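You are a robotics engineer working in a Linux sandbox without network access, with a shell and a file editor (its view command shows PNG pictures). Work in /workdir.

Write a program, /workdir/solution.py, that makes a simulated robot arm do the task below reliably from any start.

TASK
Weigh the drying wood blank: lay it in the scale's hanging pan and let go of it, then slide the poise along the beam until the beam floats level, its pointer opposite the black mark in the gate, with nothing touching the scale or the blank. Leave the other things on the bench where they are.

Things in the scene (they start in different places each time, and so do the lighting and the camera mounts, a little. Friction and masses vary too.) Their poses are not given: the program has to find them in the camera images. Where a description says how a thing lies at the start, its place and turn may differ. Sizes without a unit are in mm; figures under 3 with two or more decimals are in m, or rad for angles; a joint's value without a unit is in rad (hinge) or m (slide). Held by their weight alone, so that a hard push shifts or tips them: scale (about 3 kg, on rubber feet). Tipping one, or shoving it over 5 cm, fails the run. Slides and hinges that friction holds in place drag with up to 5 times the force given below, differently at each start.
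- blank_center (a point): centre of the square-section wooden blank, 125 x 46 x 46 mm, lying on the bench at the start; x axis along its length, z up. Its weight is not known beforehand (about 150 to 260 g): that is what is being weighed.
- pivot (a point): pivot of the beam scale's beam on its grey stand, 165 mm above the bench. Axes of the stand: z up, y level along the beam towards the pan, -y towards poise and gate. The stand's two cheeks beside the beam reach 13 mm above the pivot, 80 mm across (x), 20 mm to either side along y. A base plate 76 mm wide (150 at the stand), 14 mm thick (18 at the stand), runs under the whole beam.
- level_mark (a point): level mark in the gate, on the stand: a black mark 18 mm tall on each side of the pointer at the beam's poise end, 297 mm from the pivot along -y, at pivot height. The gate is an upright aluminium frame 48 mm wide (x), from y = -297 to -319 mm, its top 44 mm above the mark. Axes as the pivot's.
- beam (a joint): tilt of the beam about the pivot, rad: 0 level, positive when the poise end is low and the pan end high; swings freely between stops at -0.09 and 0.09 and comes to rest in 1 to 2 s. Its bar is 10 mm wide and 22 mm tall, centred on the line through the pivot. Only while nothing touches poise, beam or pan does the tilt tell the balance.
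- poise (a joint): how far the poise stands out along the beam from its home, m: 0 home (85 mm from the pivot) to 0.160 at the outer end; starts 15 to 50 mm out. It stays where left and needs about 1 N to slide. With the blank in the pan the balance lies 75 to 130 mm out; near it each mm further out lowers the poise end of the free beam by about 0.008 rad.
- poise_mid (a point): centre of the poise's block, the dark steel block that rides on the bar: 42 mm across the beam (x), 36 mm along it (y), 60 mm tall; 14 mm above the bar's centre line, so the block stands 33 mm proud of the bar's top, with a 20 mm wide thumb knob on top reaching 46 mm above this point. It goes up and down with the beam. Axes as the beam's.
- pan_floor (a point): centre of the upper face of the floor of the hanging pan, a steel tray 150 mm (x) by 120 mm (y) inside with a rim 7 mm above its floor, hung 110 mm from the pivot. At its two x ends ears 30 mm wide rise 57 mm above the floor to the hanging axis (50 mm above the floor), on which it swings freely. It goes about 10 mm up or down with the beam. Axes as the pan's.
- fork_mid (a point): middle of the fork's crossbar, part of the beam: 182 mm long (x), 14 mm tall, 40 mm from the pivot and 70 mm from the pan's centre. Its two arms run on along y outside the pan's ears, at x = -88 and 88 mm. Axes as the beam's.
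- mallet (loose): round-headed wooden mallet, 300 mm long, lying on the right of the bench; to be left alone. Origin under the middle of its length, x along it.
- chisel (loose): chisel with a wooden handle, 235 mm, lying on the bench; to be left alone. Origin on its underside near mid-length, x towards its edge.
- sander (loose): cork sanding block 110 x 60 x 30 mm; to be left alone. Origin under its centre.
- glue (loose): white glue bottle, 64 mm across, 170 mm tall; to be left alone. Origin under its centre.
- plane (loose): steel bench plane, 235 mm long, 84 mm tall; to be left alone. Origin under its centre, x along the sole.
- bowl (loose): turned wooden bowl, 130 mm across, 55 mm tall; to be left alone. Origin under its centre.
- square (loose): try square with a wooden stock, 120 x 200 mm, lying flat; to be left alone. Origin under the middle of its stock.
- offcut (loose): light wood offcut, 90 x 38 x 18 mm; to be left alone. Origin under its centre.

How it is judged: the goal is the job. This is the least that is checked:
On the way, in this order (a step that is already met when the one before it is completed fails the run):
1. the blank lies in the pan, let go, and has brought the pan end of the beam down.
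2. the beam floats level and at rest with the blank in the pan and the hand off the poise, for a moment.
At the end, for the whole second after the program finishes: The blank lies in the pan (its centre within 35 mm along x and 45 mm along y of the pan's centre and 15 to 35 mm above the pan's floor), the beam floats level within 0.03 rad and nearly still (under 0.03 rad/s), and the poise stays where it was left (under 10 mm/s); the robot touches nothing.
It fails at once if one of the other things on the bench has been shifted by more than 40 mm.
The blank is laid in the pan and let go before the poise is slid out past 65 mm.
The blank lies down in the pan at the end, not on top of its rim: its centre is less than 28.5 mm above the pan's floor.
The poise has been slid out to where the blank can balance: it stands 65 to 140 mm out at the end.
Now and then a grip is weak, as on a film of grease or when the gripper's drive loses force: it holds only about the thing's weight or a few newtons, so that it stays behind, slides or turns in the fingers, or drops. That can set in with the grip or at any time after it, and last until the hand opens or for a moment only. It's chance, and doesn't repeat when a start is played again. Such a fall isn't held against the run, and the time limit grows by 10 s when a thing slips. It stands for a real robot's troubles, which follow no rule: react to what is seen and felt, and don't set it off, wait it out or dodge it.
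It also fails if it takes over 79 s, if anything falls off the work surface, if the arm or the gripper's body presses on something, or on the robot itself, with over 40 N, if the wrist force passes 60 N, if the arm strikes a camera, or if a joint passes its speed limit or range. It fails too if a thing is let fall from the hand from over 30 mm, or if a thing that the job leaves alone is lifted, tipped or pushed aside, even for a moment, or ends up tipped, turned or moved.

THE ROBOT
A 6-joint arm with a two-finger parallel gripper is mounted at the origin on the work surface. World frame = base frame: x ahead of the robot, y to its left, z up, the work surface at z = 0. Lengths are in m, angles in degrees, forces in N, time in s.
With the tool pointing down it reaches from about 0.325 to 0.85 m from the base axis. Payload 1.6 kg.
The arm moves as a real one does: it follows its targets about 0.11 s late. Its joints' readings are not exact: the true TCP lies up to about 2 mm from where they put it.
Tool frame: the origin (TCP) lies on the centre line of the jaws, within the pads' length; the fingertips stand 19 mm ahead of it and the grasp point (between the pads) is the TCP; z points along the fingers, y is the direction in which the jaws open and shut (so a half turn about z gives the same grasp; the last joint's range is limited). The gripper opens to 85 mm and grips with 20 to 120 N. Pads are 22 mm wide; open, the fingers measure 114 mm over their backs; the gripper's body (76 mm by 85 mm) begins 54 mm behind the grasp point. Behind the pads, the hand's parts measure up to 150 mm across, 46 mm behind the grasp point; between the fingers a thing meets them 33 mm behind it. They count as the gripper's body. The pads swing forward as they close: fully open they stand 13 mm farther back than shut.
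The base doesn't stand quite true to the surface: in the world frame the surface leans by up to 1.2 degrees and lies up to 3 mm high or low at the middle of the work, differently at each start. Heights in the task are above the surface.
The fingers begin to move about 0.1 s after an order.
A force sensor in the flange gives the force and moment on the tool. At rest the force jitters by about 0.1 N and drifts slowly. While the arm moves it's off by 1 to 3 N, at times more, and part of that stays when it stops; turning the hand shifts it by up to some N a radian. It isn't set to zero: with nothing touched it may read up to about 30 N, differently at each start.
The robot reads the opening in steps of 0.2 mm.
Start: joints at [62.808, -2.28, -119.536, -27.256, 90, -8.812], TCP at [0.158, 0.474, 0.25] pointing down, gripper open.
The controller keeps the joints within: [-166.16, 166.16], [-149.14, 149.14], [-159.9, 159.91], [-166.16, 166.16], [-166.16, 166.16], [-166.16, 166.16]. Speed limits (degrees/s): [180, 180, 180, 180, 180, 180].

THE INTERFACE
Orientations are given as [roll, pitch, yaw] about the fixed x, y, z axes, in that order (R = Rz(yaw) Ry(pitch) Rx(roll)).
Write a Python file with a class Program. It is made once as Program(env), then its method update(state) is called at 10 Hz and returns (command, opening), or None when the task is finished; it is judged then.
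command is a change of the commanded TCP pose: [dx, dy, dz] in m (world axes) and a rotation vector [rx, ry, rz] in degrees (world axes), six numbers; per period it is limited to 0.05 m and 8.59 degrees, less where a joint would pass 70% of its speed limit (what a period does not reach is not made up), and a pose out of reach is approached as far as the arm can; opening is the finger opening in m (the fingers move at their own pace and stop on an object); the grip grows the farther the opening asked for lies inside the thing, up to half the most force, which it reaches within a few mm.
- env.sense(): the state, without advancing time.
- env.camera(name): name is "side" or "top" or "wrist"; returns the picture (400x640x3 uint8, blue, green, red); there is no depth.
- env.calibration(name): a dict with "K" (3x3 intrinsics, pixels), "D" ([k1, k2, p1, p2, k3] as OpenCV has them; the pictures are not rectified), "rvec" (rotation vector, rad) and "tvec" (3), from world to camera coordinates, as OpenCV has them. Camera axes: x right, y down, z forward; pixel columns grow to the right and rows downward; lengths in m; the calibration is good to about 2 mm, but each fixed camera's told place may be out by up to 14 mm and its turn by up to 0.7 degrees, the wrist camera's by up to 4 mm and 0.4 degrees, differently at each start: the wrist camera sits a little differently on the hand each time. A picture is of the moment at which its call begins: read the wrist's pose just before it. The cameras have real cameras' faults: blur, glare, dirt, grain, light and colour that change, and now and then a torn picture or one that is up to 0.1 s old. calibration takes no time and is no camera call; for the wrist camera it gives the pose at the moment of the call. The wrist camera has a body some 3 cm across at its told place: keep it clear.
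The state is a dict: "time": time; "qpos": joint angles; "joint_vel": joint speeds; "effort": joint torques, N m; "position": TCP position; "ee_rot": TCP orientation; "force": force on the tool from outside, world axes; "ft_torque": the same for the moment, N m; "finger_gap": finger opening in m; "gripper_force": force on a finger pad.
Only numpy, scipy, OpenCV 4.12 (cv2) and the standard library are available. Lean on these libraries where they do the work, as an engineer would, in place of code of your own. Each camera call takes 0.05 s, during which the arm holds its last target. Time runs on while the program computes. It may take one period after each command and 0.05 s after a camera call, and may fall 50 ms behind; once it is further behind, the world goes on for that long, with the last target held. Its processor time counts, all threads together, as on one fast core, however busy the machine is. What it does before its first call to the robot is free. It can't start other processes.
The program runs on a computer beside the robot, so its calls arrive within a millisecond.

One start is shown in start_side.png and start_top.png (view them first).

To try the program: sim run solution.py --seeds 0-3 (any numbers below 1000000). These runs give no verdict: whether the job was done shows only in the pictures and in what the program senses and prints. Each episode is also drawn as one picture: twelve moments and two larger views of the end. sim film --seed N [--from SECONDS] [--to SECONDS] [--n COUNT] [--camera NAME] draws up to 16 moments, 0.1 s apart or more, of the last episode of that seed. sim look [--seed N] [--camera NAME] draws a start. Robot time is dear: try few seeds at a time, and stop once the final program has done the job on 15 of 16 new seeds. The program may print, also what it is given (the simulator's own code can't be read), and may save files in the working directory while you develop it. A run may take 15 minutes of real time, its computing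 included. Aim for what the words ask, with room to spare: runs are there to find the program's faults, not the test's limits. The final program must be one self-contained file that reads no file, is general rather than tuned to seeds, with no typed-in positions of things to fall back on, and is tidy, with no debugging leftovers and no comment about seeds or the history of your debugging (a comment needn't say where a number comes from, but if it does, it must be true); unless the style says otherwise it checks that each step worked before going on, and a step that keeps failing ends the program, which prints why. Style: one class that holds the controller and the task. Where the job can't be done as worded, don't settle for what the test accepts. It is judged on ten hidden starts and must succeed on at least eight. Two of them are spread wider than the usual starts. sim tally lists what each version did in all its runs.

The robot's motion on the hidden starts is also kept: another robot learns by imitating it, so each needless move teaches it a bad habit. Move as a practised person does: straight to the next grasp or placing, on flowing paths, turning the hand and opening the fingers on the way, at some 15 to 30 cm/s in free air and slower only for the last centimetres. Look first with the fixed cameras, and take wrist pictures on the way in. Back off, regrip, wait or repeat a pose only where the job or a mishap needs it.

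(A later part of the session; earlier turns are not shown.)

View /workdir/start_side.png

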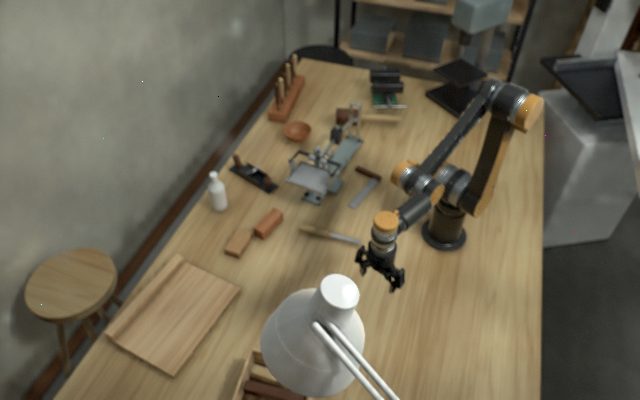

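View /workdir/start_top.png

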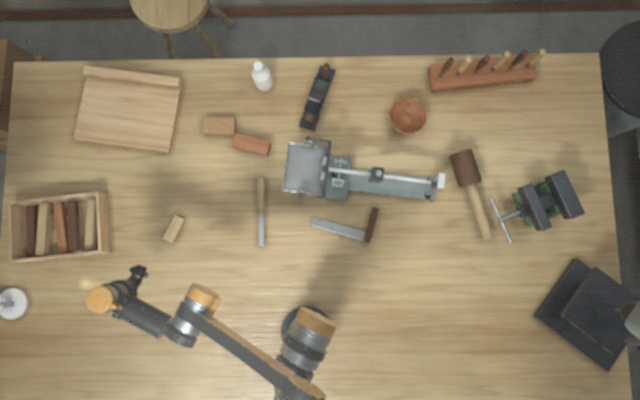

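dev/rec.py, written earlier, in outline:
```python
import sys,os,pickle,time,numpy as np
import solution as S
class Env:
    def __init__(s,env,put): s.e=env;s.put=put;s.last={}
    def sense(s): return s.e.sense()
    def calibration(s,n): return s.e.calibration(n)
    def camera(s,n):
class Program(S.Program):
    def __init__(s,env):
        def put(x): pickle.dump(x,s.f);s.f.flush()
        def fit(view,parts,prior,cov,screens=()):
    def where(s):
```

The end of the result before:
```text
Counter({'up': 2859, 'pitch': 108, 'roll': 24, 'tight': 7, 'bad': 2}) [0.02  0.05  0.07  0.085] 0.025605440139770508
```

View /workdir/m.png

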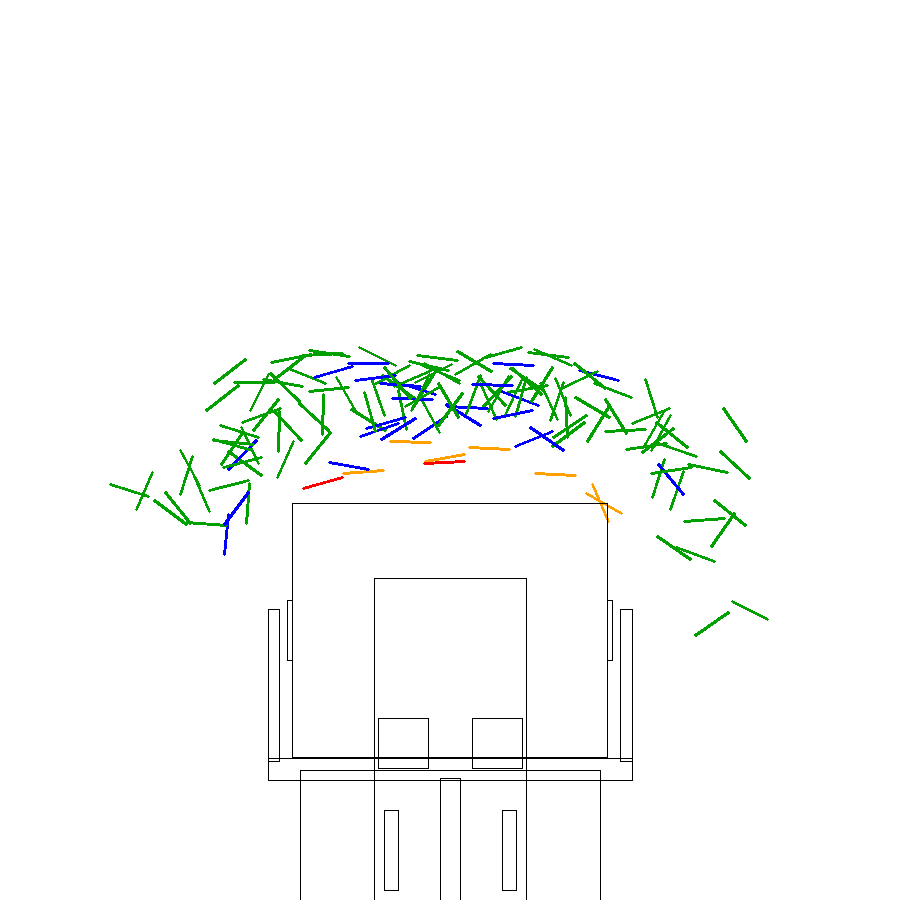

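```bash
cd /workdir; 
for p in 30 -30; do cat > dev/lean$p.py <<E
import sys;sys.path.insert(0,'/workdir/dev')
import rec,numpy as np
rec.S.LEANS=[(0.,np.radians($p))]
class Program(rec.Program): pass
E
done
cat > dev/wrong.py <<'E'
import sys;sys.path.insert(0,'/workdir/dev')
import rec,numpy as np
class Program(rec.Program):
    n=0;k=0
    def find_blank(s,v,near,ro=()):
        b=super().find_blank(v,near,ro);s.n+=1
        if s.n==1: b=super().find_blank(v,np.array([.68,.38,.023]),[b])
        print('blank',b);return b
    def update(s,st):
        if s.held is not None and s.k==0 and st['position'][2]>.08: s.k=1
        if s.k==1:
            st=dict(st,gripper_force=4.)
            if s.held is None: s.k=2
        return super().update(st)
E
mk(){ cat > dev/$1.py <<E
import sys;sys.path.insert(0,'/workdir/dev')
import rec,numpy as np
class Program(rec.Program):
    n=0
    def update(s,st):
        r=super().update(st);w=s.where();z=st['position'][2]
        if r is not None and s.held is not None and (0<s.n<2 or (s.n==0 and ($2))):
            if s.n==0: print('inject',st['time'],st['position'])
            s.n+=1;return r[0],.048
        return r
E
}
mk inj4 "'lay' in w and np.linalg.norm(st['position'][:2]-s.pan()[:2])<.125";mk inj5 "'lay' in w and np.linalg.norm(st['position'][:2]-s.pan()[:2])<.085"
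(sim run dev/lean30.py --seeds 12 >o1 & sim run dev/lean-30.py --seeds 4 >o2 & sim run dev/wrong.py --seeds 13 >o3 & wait); (sim run dev/inj4.py --seeds 14 >o4 & sim run dev/inj5.py --seeds 15 >o5 & wait); cat o1 o2 o3 o4 o5; rm o?
```

```text
seed 12: ran (24.02 s, 0.82 s of it while the program computed)
  peaks (forces smoothed over 0.04 s; joint_speed as a share of its limit): {'wrist_N': 8.51, 'joint_speed': 0.49}
  printed:
    /workdir/data/r1799219132_11096.pkl
    Poise 99.9 mm out, beam tilt +0.089 rad.
    Poise 79.9 mm out, beam tilt +0.053 rad.
    Poise 75.0 mm out, beam tilt +0.014 rad.
    Poise 74.4 mm out, beam tilt +0.007 rad.
    end 22.7
seed 12 drawn, picture: /workdir/pics/film_48_12.png
1 run
seed 4: ran (14.79 s, 1.69 s of it while the program computed)
  peaks (forces smoothed over 0.04 s; joint_speed as a share of its limit): {'wrist_N': 8.78, 'joint_speed': 0.7}
  printed:
    /workdir/data/r1799219132_11100.pkl
    Stopped: the wrist camera can't make out the poise
    end 13.5
seed 4 drawn, picture: /workdir/pics/film_49_4.png
1 run
seed 13: ran (32.37 s, 1.57 s of it while the program computed)
  peaks (forces smoothed over 0.04 s; joint_speed as a share of its limit): {'wrist_N': 5.15, 'joint_speed': 0.38}
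  printed:
    /workdir/data/r1799219132_11097.pkl
    blank [0.68734647 0.40010892 0.023      0.         0.         0.97358227]
    The blank isn't where it seemed to be.
    blank [0.49589814 0.36101698 0.023      0.         0.         1.29095106]
    Mishap: the grip has gone weak
    Poise 100.4 mm out, beam tilt +0.086 rad.
    Poise 82.9 mm out, beam tilt -0.055 rad.
    Poise 89.4 mm out, beam tilt -0.000 rad.
    end 31.1
seed 13 drawn, picture: /workdir/pics/film_50_13.png
1 run
seed 14: ran (32.09 s, 1.24 s of it while the program computed)
  peaks (forces smoothed over 0.04 s; joint_speed as a share of its limit): {'wrist_N': 5.0, 'joint_speed': 0.55}
  printed:
    /workdir/data/r1799219185_21243.pkl
    inject 6.3417 [0.47745016 0.07000002 0.24425244]
    Mishap: the blank is out of the fingers
    Poise 100.6 mm out, beam tilt -0.094 rad.
    Poise 120.9 mm out, beam tilt +0.049 rad.
    Poise 114.3 mm out, beam tilt -0.009 rad.
    end 30.8
seed 14 drawn, picture: /workdir/pics/film_51_14.png
1 run
seed 15: ran (20.88 s, 1.58 s of it while the program computed)
  peaks (forces smoothed over 0.04 s; joint_speed as a share of its limit): {'wrist_N': 46.67, 'joint_speed': 0.36}
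  printed:
    /workdir/data/r1799219185_21246.pkl
    inject 6.875 [0.5775132  0.12732521 0.2477443 ]
    Mishap: the blank is out of the fingers
    Mishap: the hand met something
    Mishap: the hand met something
    Mishap: the hand met something
    Mishap: the hand met something
    Mishap: the hand met something
    Mishap: the hand met something
    Stopped: the blank could not be laid in the pan
    end 19.6
seed 15 drawn, picture: /workdir/pics/film_52_15.png
1 run
```

```bash
cd /workdir; python3 dev/show.py 11097 f 0 5 | cut -c1-150; python3 dev/show.py 11100 tfp 4.5 11 | cut -c1-170; cp m.png w.png; python3 dev/show.py 21246 fp 7 14 | cut -c1-150
```

View /workdir/m.png

View /workdir/w.png

```text
   0.00 calibrate_wrist pads [ 0.7 -3.7  2.3 -0.  -0.  -0. ] n=49 0.88
   2.72 reach_blank.hover.go.look_at_blank blank [685.  402.9  22.1  -0.2  -0.  975. ] n=34 0.36
   2.72 reach_blank.hover.go.look_at_blank blank [ 685.5  404.7   22.7   -0.     0.1 1058.1] n=34 0.48
   3.07 reach_blank.hover.go.look_at_blank blank [685.6 405.1  22.9  -0.    0.  975.3] n=34 0.44
   3.07 reach_blank.hover.go.look_at_blank blank [ 677.6  396.2   23.6    0.     0.  1026.9] n=33 0.50
   3.22 reach_blank.hover.look_at_blank blank [685.5 405.   22.5  -0.    0.  983.8] n=33 0.42
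   3.22 reach_blank.hover.look_at_blank blank [ 676.7  390.8   23.    -0.     0.3 1068.5] n=26 0.65
   3.37 reach_blank.hover.go.look_at_blank blank [ 680.   387.1   22.3    0.1    0.2 1068.6] n=26 0.57
   3.37 reach_blank.hover.go.look_at_blank blank [ 688.9  382.4   22.9    0.     0.  1062.2] n=25 0.55
   3.72 reach_blank.hover.go.look_at_blank blank [ 688.6  382.6   23.     0.4    0.8 1058.4] n=28 0.40
   3.72 reach_blank.hover.go.look_at_blank blank [ 690.5  381.6   22.9    0.1    0.9 1075.1] n=28 0.68
   4.07 reach_blank.hover.look_at_blank blank [ 689.   382.2   23.3    0.1    1.5 1079.4] n=33 0.52
   4.07 reach_blank.hover.look_at_blank blank [ 689.1  382.2   23.5    0.2    1.5 1079.6] n=33 0.55
   4.22 reach_blank.hover.look_at_blank blank [ 689.4  381.5   22.9    0.1    2.1 1082.3] n=35 0.50
   4.22 reach_blank.hover.look_at_blank blank [ 705.9  372.7   23.5    0.2    1.9 1077.9] n=32 0.56
   4.37 reach_blank.hover.look_at_blank blank [ 690.3  380.8   23.1    1.5    2.1 1087.1] n=48 0.47
   4.37 reach_blank.hover.look_at_blank blank [ 690.1  380.9   23.1    0.1    2.1 1084.9] n=48 0.47
   4.52 reach_blank.hover.look_at_blank blank [ 690.3  380.7   23.1    1.2    2.1 1084.9] n=47 0.47
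   4.52 reach_blank.hover.look_at_blank blank [ 690.4  380.7   23.3    2.     2.1 1088.5] n=47 0.47
   4.67 reach_blank.hover.look_at_blank blank [ 690.4  380.9   23.     0.3    1.7 1087.1] n=47 0.50
   4.67 reach_blank.hover.look_at_blank blank [ 690.   381.1   23.     0.1    1.9 1092.4] n=36 0.48
   4.82 reach_blank.hover.look_at_blank blank [ 690.1  380.8   23.     0.2    2.  1085. ] n=47 0.50
   4.82 reach_blank.hover.look_at_blank blank [ 689.8  381.    23.1    0.1    2.1 1091.4] n=36 0.48
   4.97 reach_blank.hover.look_at_blank blank [ 690.1  380.8   23.     0.     2.  1085.2] n=47 0.50
   4.97 reach_blank.hover.look_at_blank blank [ 690.4  380.7   23.3    1.4    2.1 1090.8] n=47 0.47
4.54 [499.7 341.4  50.2] [-18.4 -11.5  32.5] [  0. -30.  18.] [ 0.4  4.2 -5.2] 45.2/36 63N lift_blank.go 0ms
4.64 [492.2 336.7  65.1] [-21.5 -17.1  38.4] [  0. -30.  17.] [ 0.3  2.8 -4.3] 45.2/36 63N lift_blank.go 0ms
4.74 [482.5 330.2  83.3] [-22.3 -21.   41. ] [  0. -30.  16.] [ 0.9  3.2 -3.4] 45.2/36 63N lift_blank.go 0ms
4.84 [472.3 320.9 103.7] [-22.6 -22.   41.4] [  0. -30.  16.] [ 0.3  3.7 -2.6] 45.2/36 63N lift_blank.go 0ms
4.94 [461.9 310.8 124.6] [-22.7 -22.2  41.3] [  0. -30.  15.] [-0.9  3.1 -4.2] 45.2/36 63N lift_blank.go 1ms
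5.04 [451.4 300.5 145.5] [-22.8 -22.2  41.2] [  0. -30.  14.] [-0.   3.3 -4. ] 45.2/36 63N lift_blank.go 0ms
5.14 [440.9 290.2 166.4] [-18.4 -26.2  36.5] [  0. -30.  12.] [ 0.1  4.8 -4. ] 45.2/36 63N lay_blank.go 0ms
   5.24 lay_blank.go.look_at_load blank [ -3.1   0.3 -18.3  -0.6 526.9   5.3] n=37 1.00
   5.24 lay_blank.go.look_at_load blank [ -3.3   0.1 -16.9   1.3 506.9   1.4] n=37 1.00
5.24 [431.3 279.2 186.6] [-10.4 -33.4  28. ] [  0. -30.   9.] [ 0.2  4.2 -4.2] 45.2/36 63N lay_blank.go 29ms
5.39 [423.8 262.9 205.3] [ -0.2 -39.3  16.5] [  0. -30.   6.] [-1.2  4.4 -3.8] 45.2/36 63N lay_blank.go 0ms
5.49 [422.9 246.5 215.1] [  3.6 -45.1  13.8] [  0. -30.   3.] [ 0.1  4.3 -3.6] 45.2/36 63N lay_blank.go 0ms
   5.59 lay_blank.go.look_at_load blank [ -3.1   0.4 -17.9  -0.  526.3   4.8] n=37 1.00
   5.59 lay_blank.go.look_at_load blank [ -3.2   0.2 -17.    1.1 516.3   1.5] n=37 1.00
   5.59 lay_blank.go.look_at_load scale [ 434.4   22.   168.2   -0.1   -0.6 -124.9   89.8   33.     1. ] n=86 0.62
   5.59 lay_blank.go.look_at_load scale [ 436.4   20.8  167.    -1.    -1.6 -110.1   89.7   33.     2.1] n=90 0.60
5.59 [424.9 225.5 222.9] [  5.7 -46.4  13.6] [ -0. -30.  -1.] [ 0.5  5.2 -3.1] 45.2/36 63N lay_blank.go 87ms
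5.80 [428.  198.8 231.2] [  7.8 -42.   13.4] [ -0. -30.  -4.] [-0.2  5.6 -3.4] 45.2/36 63N lay_blank.go 0ms
5.90 [431.7 180.6 237.5] [  8.3 -38.7   7.7] [ -0. -30.  -6.] [-0.9  4.5 -3.5] 45.2/36 63N lay_blank.go 0ms
   6.00 lay_blank.look_at_load blank [ -3.    0.3 -17.2  -0.3 525.8   3.1] n=37 0.93
   6.00 lay_blank.look_at_load blank [ -3.    0.1 -15.9   1.3 525.1  -0.9] n=35 1.00
   6.00 lay_blank.look_at_load scale [ 435.8   21.5  166.5   -0.5   -1.1 -111.4   89.3   33.     3.5] n=101 0.72
   6.00 lay_blank.look_at_load scale [ 435.8   21.4  167.    -0.1   -0.6 -107.7   89.5   33.     3.4] n=101 0.76
6.00 [436.6 160.5 244.5] [  5.5 -26.1  -6.1] [ -0. -30.  -7.] [ 0.   3.5 -3. ] 45.2/36 63N lay_blank.go 81ms
   6.21 lay_blank.go.look_at_load blank [ -3.1   0.3 -16.7   0.2 525.5   2.4] n=37 0.93
   6.21 lay_blank.go.look_at_load blank [ -3.    0.1 -15.7   1.3 525.9   0.2] n=35 1.00
   6.21 lay_blank.go.look_at_load scale [ 435.8   20.   167.1   -0.3    1.1 -105.2   89.2   33.     5.6] n=93 0.92
6.21 [441.  142.2 245.5] [  1.1  -8.1 -21.4] [ -0. -30.  -7.] [-0.4 10.3 -2.5] 45.2/36 63N lay_blank.go 51ms
6.36 [443.2 135.  238.3] [ -1.2  -1.3 -28.3] [ -0. -30.  -7.] [-0.6  5.6 -1.5] 45.2/36 63N lay_blank.go 0ms
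6.46 [443.  135.  226.2] [ -1.1  -1.9 -30.2] [ -0. -30.  -6.] [-0.4  5.7 -3.4] 45.2/36 63N lay_blank.go 0ms
6.56 [443.  134.4 212.3] [ -1.1  -1.7 -27.3] [ -0. -30.  -6.] [ 0.6  5.1 -2.4] 45.2/36 63N lay_blank.go 1ms
6.66 [442.9 133.7 198.6] [ -1.   -1.2 -21.6] [ -0. -30.  -6.] [-0.1  4.2 -3. ] 45.2/36 63N lay_blank.go 0ms
6.76 [442.9 132.9 187.5] [ -0.9  -0.3 -15.5] [ -0. -30.  -6.] [ 0.4  5.2 -3.6] 45.2/36 63N lay_blank.go 0ms
6.86 [443.  132.1 179.3] [ -1.    0.6 -12.3] [ -0. -30.  -6.] [-0.   4.5 -3.5] 45.2/36 63N lay_blank.go 0ms
6.96 [443.  132.1 173.8] [ -1.1   0.6 -11.7] [ -0. -30.  -6.] [ 0.6  3.8 -2.5] 45.2/36 63N lay_blank.go 0ms
7.06 [443.1 132.2 168.9] [ -1.2   0.6 -11.7] [ -0. -30.  -6.] [ 0.6  4.1 -2.2] 45.2/36 63N lay_blank.go 0ms
7.16 [443.1 132.3 164.1] [ -1.2   0.6 -10.3] [ -0. -30.  -6.] [0.9 4.7 0.4] 45.2/36 64N lay_blank.go 0ms
7.26 [442.6 133.7 159.3] [-0.7 -0.8 -7.1] [ -0. -30.  -6.] [1.7 8.5 1.3] 45.2/36 64N lay_blank.go 0ms
7.36 [442.3 133.6 155.4] [-0.3 -0.7 -3.2] [ -0. -30.  -6.] [ 1.1  6.3 -1.6] 45.2/54 63N leave_pan.let_go.set_fingers 0ms
7.46 [442.2 133.5 153.7] [-0.3 -0.7 -1.5] [ -0. -30.  -6.] [-0.2  6.7  0.3] 45.2/54 63N leave_pan.let_go.set_fingers 0ms
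7.56 [443.1 133.6 154.7] [-3.6 -0.5  1.8] [ -0. -30.  -6.] [ 0.1 11.2  4.8] 53.9/54 0N leave_pan.go 0ms
7.66 [443.  133.5 155.1] [-8.5  0.1 10.1] [ -0. -30.  -6.] [1.2 6.  0.1] 54.1/54 0N leave_pan.go 0ms
7.76 [440.4 132.5 158.1] [-9.3  0.4 21.9] [ -0. -28.  -6.] [ 2.2  4.7 -2.9] 54.1/54 0N leave_pan.go 1ms
7.86 [436.5 132.  166. ] [-4.7 -1.3 30.7] [ -0. -23.  -6.] [ 1.   4.9 -2.6] 54.1/54 0N leave_pan.go 0ms
7.96 [433.5 132.6 178. ] [ 3.2 -5.6 37.2] [ -0. -15.  -6.] [-0.5  5.4 -2.2] 54.1/54 0N leave_pan.go 0ms
8.06 [434.7 132.1 188.9] [ 6.8 -8.9 44.7] [-0. -7. -6.] [ 0.6  4.2 -1.7] 54.1/54 0N leave_pan.go 0ms
8.16 [438.9 130.5 198. ] [ 5.8 -9.8 47.9] [-0. -2. -6.] [ 0.9  3.6 -1.7] 54.1/54 0N leave_pan 0ms
   8.26 leave_pan.look_at_pan scale [ 435.5   19.7  167.4   -1.3    1.7 -104.4 -111.6   33.   -68. ] n=146 0.72
   8.26 leave_pan.look_at_pan scale [ 435.5   19.7  167.6   -2.1    3.5 -103.2 -107.3   33.   -71.6] n=147 0.73
   8.26 leave_pan.look_at_pan blank [445.9 133.4 128.1 -42.4  -3.9 -69.5] n=35 0.67
   8.26 leave_pan.look_at_pan blank [446.7 135.7 124.4  47.7 -18.3 -72.4] n=36 1.00
8.26 [443.5 128.5 207.8] [  2.  -18.   45.1] [-0.  0. -6.] [ 0.9  5.1 -1. ] 54.1/60 0N balance.reach_poise.go 94ms
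8.46 [446.  124.  221.7] [ -2.5 -31.3  32.6] [-0.  0. -6.] [-1.5  8.8 -1.6] 54.1/60 0N balance.reach_poise.go 1ms
8.56 [446.5 114.3 227. ] [ -5.8 -48.3  29.5] [-0.  0. -6.] [ 0.3  5.  -0.3] 59.9/60 0N balance.reach_poise.go 1ms
8.66 [445.8  96.7 230.7] [ -7.9 -57.4  27.9] [-0.  0. -6.] [1.8 5.  0.2] 59.9/60 0N balance.reach_poise.go 0ms
8.76 [443.5  72.1 233.1] [ -8.4 -59.5  27.7] [-0.  0. -6.] [ 1.4  5.7 -1.1] 59.9/60 0N balance.reach_poise.go 1ms
8.86 [440.8  45.7 235.3] [ -8.5 -59.8  27.7] [-0.  0. -6.] [ 0.5  5.  -0.4] 59.9/60 0N balance.reach_poise.go 1ms
8.96 [438.   19.  237.5] [ -8.6 -59.8  27.7] [-0.  0. -6.] [ 2.3  5.5 -0.4] 59.9/60 0N balance.reach_poise.go 0ms
   9.06 balance.reach_poise.go.look.look_at_beam scale [ 433.6   19.   166.8   -2.     3.9 -101.4  -83.6   35.3  -52.5] n=266 0.77
   9.06 balance.reach_poise.go.look.look_at_beam scale [ 433.7   19.5  166.9   -3.9    6.  -100.5  -86.4   35.9  -38.3] n=264 0.82
9.06 [435.2  -7.8 239.6] [ -8.3 -55.7  27.3] [-0.  0. -6.] [0.7 5.3 0.3] 59.9/60 0N balance.reach_poise.go 94ms
9.26 [431.3 -38.6 241.7] [ -6.7 -43.7  26.5] [-0.  0. -6.] [ 1.   5.3 -0.7] 59.9/60 0N balance.reach_poise.go 1ms
   9.36 balance.reach_poise.look_at_beam scale [433.2  20.3 166.8  -4.3   5.8 -99.2 -75.9  40.3 -35.5] n=259 0.82
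   9.36 balance.reach_poise.look_at_beam scale [433.2  20.7 166.4  -4.4   6.  -98.8 -78.4  48.1 -31.4] n=260 0.85
9.36 [428.4 -55.2 241.3] [ -5.4 -38.8  27.6] [-0.  0. -6.] [ 4.8  9.4 -3.5] 59.9/60 2N balance.reach_poise.go 113ms
9.57 [425.9 -77.4 243.5] [ -4.1 -25.4  25.6] [-0.  0. -6.] [ 4.3  8.7 -1.9] 59.9/60 2N balance.reach_poise.go 0ms
   9.68 balance.reach_poise.look_at_beam scale [432.6  20.1 166.8  -5.8   5.5 -99.2 -81.2  46.5 -23.6] n=257 0.83
   9.68 balance.reach_poise.look_at_beam scale [ 432.7   19.3  167.4   -6.5    5.8 -100.   -75.9   79.   -17.2] n=260 0.93
9.68 [424.7 -86.5 244.3] [ -3.7 -22.1  24.7] [-0.  0. -6.] [ 4.7  8.8 -2.3] 59.9/60 2N balance.reach_poise.go 105ms
9.88 [423.4 -97.4 245.5] [ -3.1 -17.4  23.7] [-0.  0. -6.] [ 3.6  8.4 -1.7] 59.9/60 2N balance.reach_poise.go 0ms
9.98 [ 422.8 -102.3  245.5] [ -3.2 -18.8  24. ] [-0.  0. -6.] [ 4.9  7.8 -2.4] 59.9/60 2N balance.reach_poise.go 0ms
10.08 [ 422.  -108.3  245.7] [ -3.3 -19.3  24.1] [-0.  0. -6.] [ 3.9  9.3 -2.8] 59.9/60 2N balance.reach_poise.go 0ms
10.18 [ 421.3 -114.5  245.9] [ -3.3 -19.4  24.2] [-0.  0. -6.] [ 4.2  9.5 -2.3] 59.9/60 2N balance.reach_poise.go 0ms
   10.28 balance.reach_poise.look_at_beam scale [ 432.2   19.2  167.4   -5.9    5.6 -100.1  -74.3   80.   -11. ] n=251 0.84
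   10.28 balance.reach_poise.look_at_beam scale [ 432.1   18.6  167.    -4.9    5.5 -100.2  -74.   112.9   -7.6] n=252 0.91
10.28 [ 420.6 -120.9  246.2] [ -3.3 -19.6  24. ] [-0.  0. -6.] [ 4.1  8.2 -2.3] 59.9/60 2N balance.reach_poise.go 105ms
10.49 [ 419.7 -129.   246.5] [ -3.2 -18.2  23.7] [-0.  0. -6.] [ 3.7  8.5 -2.2] 59.9/60 2N balance.reach_poise.go 0ms
10.59 [ 419.1 -134.3  246.6] [ -3.4 -19.8  23.6] [-0.  0. -6.] [ 3.5  8.8 -2.6] 59.9/60 2N balance.reach_poise.go 0ms
10.69 [ 418.3 -140.9  246.6] [ -3.5 -20.2  23.4] [-0.  0. -6.] [ 3.6  8.5 -2.6] 59.9/60 2N balance.reach_poise.go 0ms
10.79 [ 417.5 -147.7  246.5] [ -3.5 -20.3  23.5] [-0.  0. -6.] [ 4.6  8.3 -3.2] 59.9/60 2N balance.reach_poise.go 0ms
   10.89 balance.reach_poise.look_at_beam scale [ 431.2   18.6  165.9   -4.3    4.  -100.2  -64.2  112.6   -7.6] n=240 0.79
   10.89 balance.reach_poise.look_at_beam scale [ 431.1   18.3  165.8   -3.4    3.6 -100.   -63.   145.8   -7.6] n=240 0.86
10.89 [ 416.7 -154.6  246.3] [ -3.2 -18.1  23.6] [-0.  0. -6.] [ 4.2  9.5 -2. ] 59.9/60 2N balance.reach_poise.go 105ms
   7.19 lay_blank.look_at_load blank [  2.7   0.1 -20.4  -0.1  15.5   0.5] n=49 0.19
   7.19 lay_blank.look_at_load blank [  8.7   0.1 -11.6  -0.3 175.5  -0. ] n=48 0.31
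   7.19 lay_blank.look_at_load scale [ 576.3  -39.7  162.     0.5   -1.3 -181.3   89.7   33.     4.8] n=155 0.52
   7.19 lay_blank.look_at_load scale [ 576.5  -39.8  162.9    1.9   -5.7 -173.5   89.7   33.     3.2] n=155 0.59
   7.40 lay_blank.look_at_load blank [  0.8   0.6 -19.5  -0.4  14.2   8.8] n=47 0.58
   7.40 lay_blank.look_at_load blank [  0.8   0.4 -18.6   0.1  12.2   5.9] n=47 0.58
   7.40 lay_blank.look_at_load scale [ 576.2  -39.6  163.3    0.3   -2.6 -176.9   89.8   33.    -0.1] n=154 0.52
   7.40 lay_blank.look_at_load scale [ 575.9  -39.8  163.9    1.6   -1.6 -168.5   89.9   33.     0.5] n=152 0.56
   7.62 lay_blank.look_at_load blank [  2.7  -0.1 -20.    0.1  15.7   0.1] n=39 0.39
   7.62 lay_blank.look_at_load blank [ 10.4  -0.4 -20.6   0.3 -85.   -3. ] n=40 0.71
   7.62 lay_blank.look_at_load scale [ 575.7  -39.9  163.     0.4   -2.9 -174.6   89.8   33.     0.2] n=149 0.56
   7.62 lay_blank.look_at_load scale [ 575.7  -40.   164.     1.9   -1.2 -166.5   89.9   33.     0.2] n=150 0.53
   8.93 recover.search scale [ 573.9  -40.8  165.4   -0.3   -0.4 -210.7  -63.3   35.9   -3.8] n=182 0.38
   8.93 recover.search scale [ 576.8  -43.4  163.2    0.6   -0.1 -176.   -54.4   36.8  330.9] n=214 0.81
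   8.93 recover.search blank [ 586.1   46.9  128.3    8.7    7.  2958.7] n=25 0.68
   8.93 recover.search blank [ 586.1   46.7  129.1    6.2   15.1 2966.1] n=25 0.77
   9.21 <genexpr>.look_at_pan scale [ 577.   -43.1  163.4    0.8    0.8 -174.6  -69.2   35.8  335.4] n=201 0.88
   9.21 <genexpr>.look_at_pan blank [ 586.1   46.7  129.7    5.3   17.4 2970.7] n=25 0.77
   9.21 <genexpr>.look_at_pan blank [ 586.2   46.8  130.1    3.5   19.4 2967.8] n=25 0.77
   9.26 <genexpr>.look_at_pan scale [ 577.   -43.2  163.8    0.5    1.8 -173.9  -73.3   35.1  337.4] n=200 0.88
   9.26 <genexpr>.look_at_pan blank [ 586.2   46.8  129.6    5.    18.4 2965. ] n=25 0.77
   9.26 <genexpr>.look_at_pan blank [ 586.2   46.9  129.2    2.3   20.3 2963.5] n=25 0.77
   9.31 <genexpr>.look_at_pan scale [ 577.1  -43.1  164.     0.4    2.6 -173.4  -76.6   34.7  338.5] n=199 0.89
   9.31 <genexpr>.look_at_pan blank [ 586.2   46.8  129.6    4.7   19.8 2966.5] n=25 0.77
   9.31 <genexpr>.look_at_pan blank [ 586.2   46.7  129.9    2.4   20.7 2970.7] n=25 0.77
   9.46 reach_blank.hover.go.look_at_blank blank [ 586.4   46.6  129.6   -2.7  -18.4 -172.3] n=25 0.77
   9.46 reach_blank.hover.go.look_at_blank blank [ 586.4   46.7  129.8    4.1  -16.3 -170.9] n=25 0.77
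   9.61 reach_blank.hover.look_at_blank blank [ 587.7   45.9  129.4   -2.1   -1.  -179.8] n=25 0.71
   9.61 reach_blank.hover.look_at_blank blank [ 586.6   45.8  134.     3.1  -36.4 -189.4] n=25 0.71
   9.76 reach_blank.hover.go.look_at_blank blank [ 587.4   45.   130.     2.7    6.9 -185.9] n=30 0.73
   9.76 reach_blank.hover.go.look_at_blank blank [ 587.3   45.   130.3    2.4   11.9 -186.5] n=30 0.77
   10.01 reach_blank.hover.look_at_blank blank [ 585.9   40.8  132.4  -66.4   24.3 -176.7] n=45 0.77
   10.01 reach_blank.hover.look_at_blank blank [ 584.7   40.4  129.2 -154.2  -15.8 -183.9] n=46 0.83
   11.66 recover.search scale [ 576.9  -43.2  163.6    0.7    2.9 -173.8  -74.2   35.2  347.1] n=215 0.85
   11.66 recover.search blank [ 587.7   43.8  127.7   11.9   -2.2 2964.1] n=37 0.68
   11.66 recover.search blank [ 586.1   40.4  134.6  170.8    3.9 2968.1] n=35 0.84
   11.90 <genexpr>.look_at_pan scale [ 576.9  -43.2  163.6    1.1    3.8 -173.8  -77.4   35.1  349.8] n=202 0.93
   11.90 <genexpr>.look_at_pan blank [ 585.3   40.3  135.4  174.4   12.4 2966.7] n=39 0.84
   11.95 <genexpr>.look_at_pan scale [ 576.9  -43.2  163.7    1.6    4.2 -173.7  -79.3   34.9  350.2] n=203 0.94
   11.95 <genexpr>.look_at_pan blank [ 585.3   40.4  136.   168.4   12.3 2965.6] n=39 0.84
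   12.00 <genexpr>.look_at_pan scale [ 576.9  -43.2  163.8    2.     4.2 -173.6  -81.    34.8  349.5] n=203 0.93
   12.00 <genexpr>.look_at_pan blank [ 585.3   40.4  136.3  166.7   14.  2966.6] n=39 0.84
   12.15 reach_blank.hover.go.look_at_blank blank [ 585.4   40.4  136.6 -165.1  -17.3 -181.6] n=39 0.84
   12.30 reach_blank.hover.look_at_blank blank [ 585.3   40.5  137.9 -185.2  -18.2 -180.7] n=40 0.84
   12.45 reach_blank.hover.go.look_at_blank blank [ 585.7   41.2  139.1 -215.7  -22.3 -178.7] n=42 0.81
   12.70 reach_blank.hover.look_at_blank blank [ 585.6   42.6  140.7 -283.3  -25.7 -178.6] n=47 0.74
   12.70 reach_blank.hover.look_at_blank blank [ 585.7   42.8  150.1 -218.3  -23.4 -178.6] n=47 0.74
```

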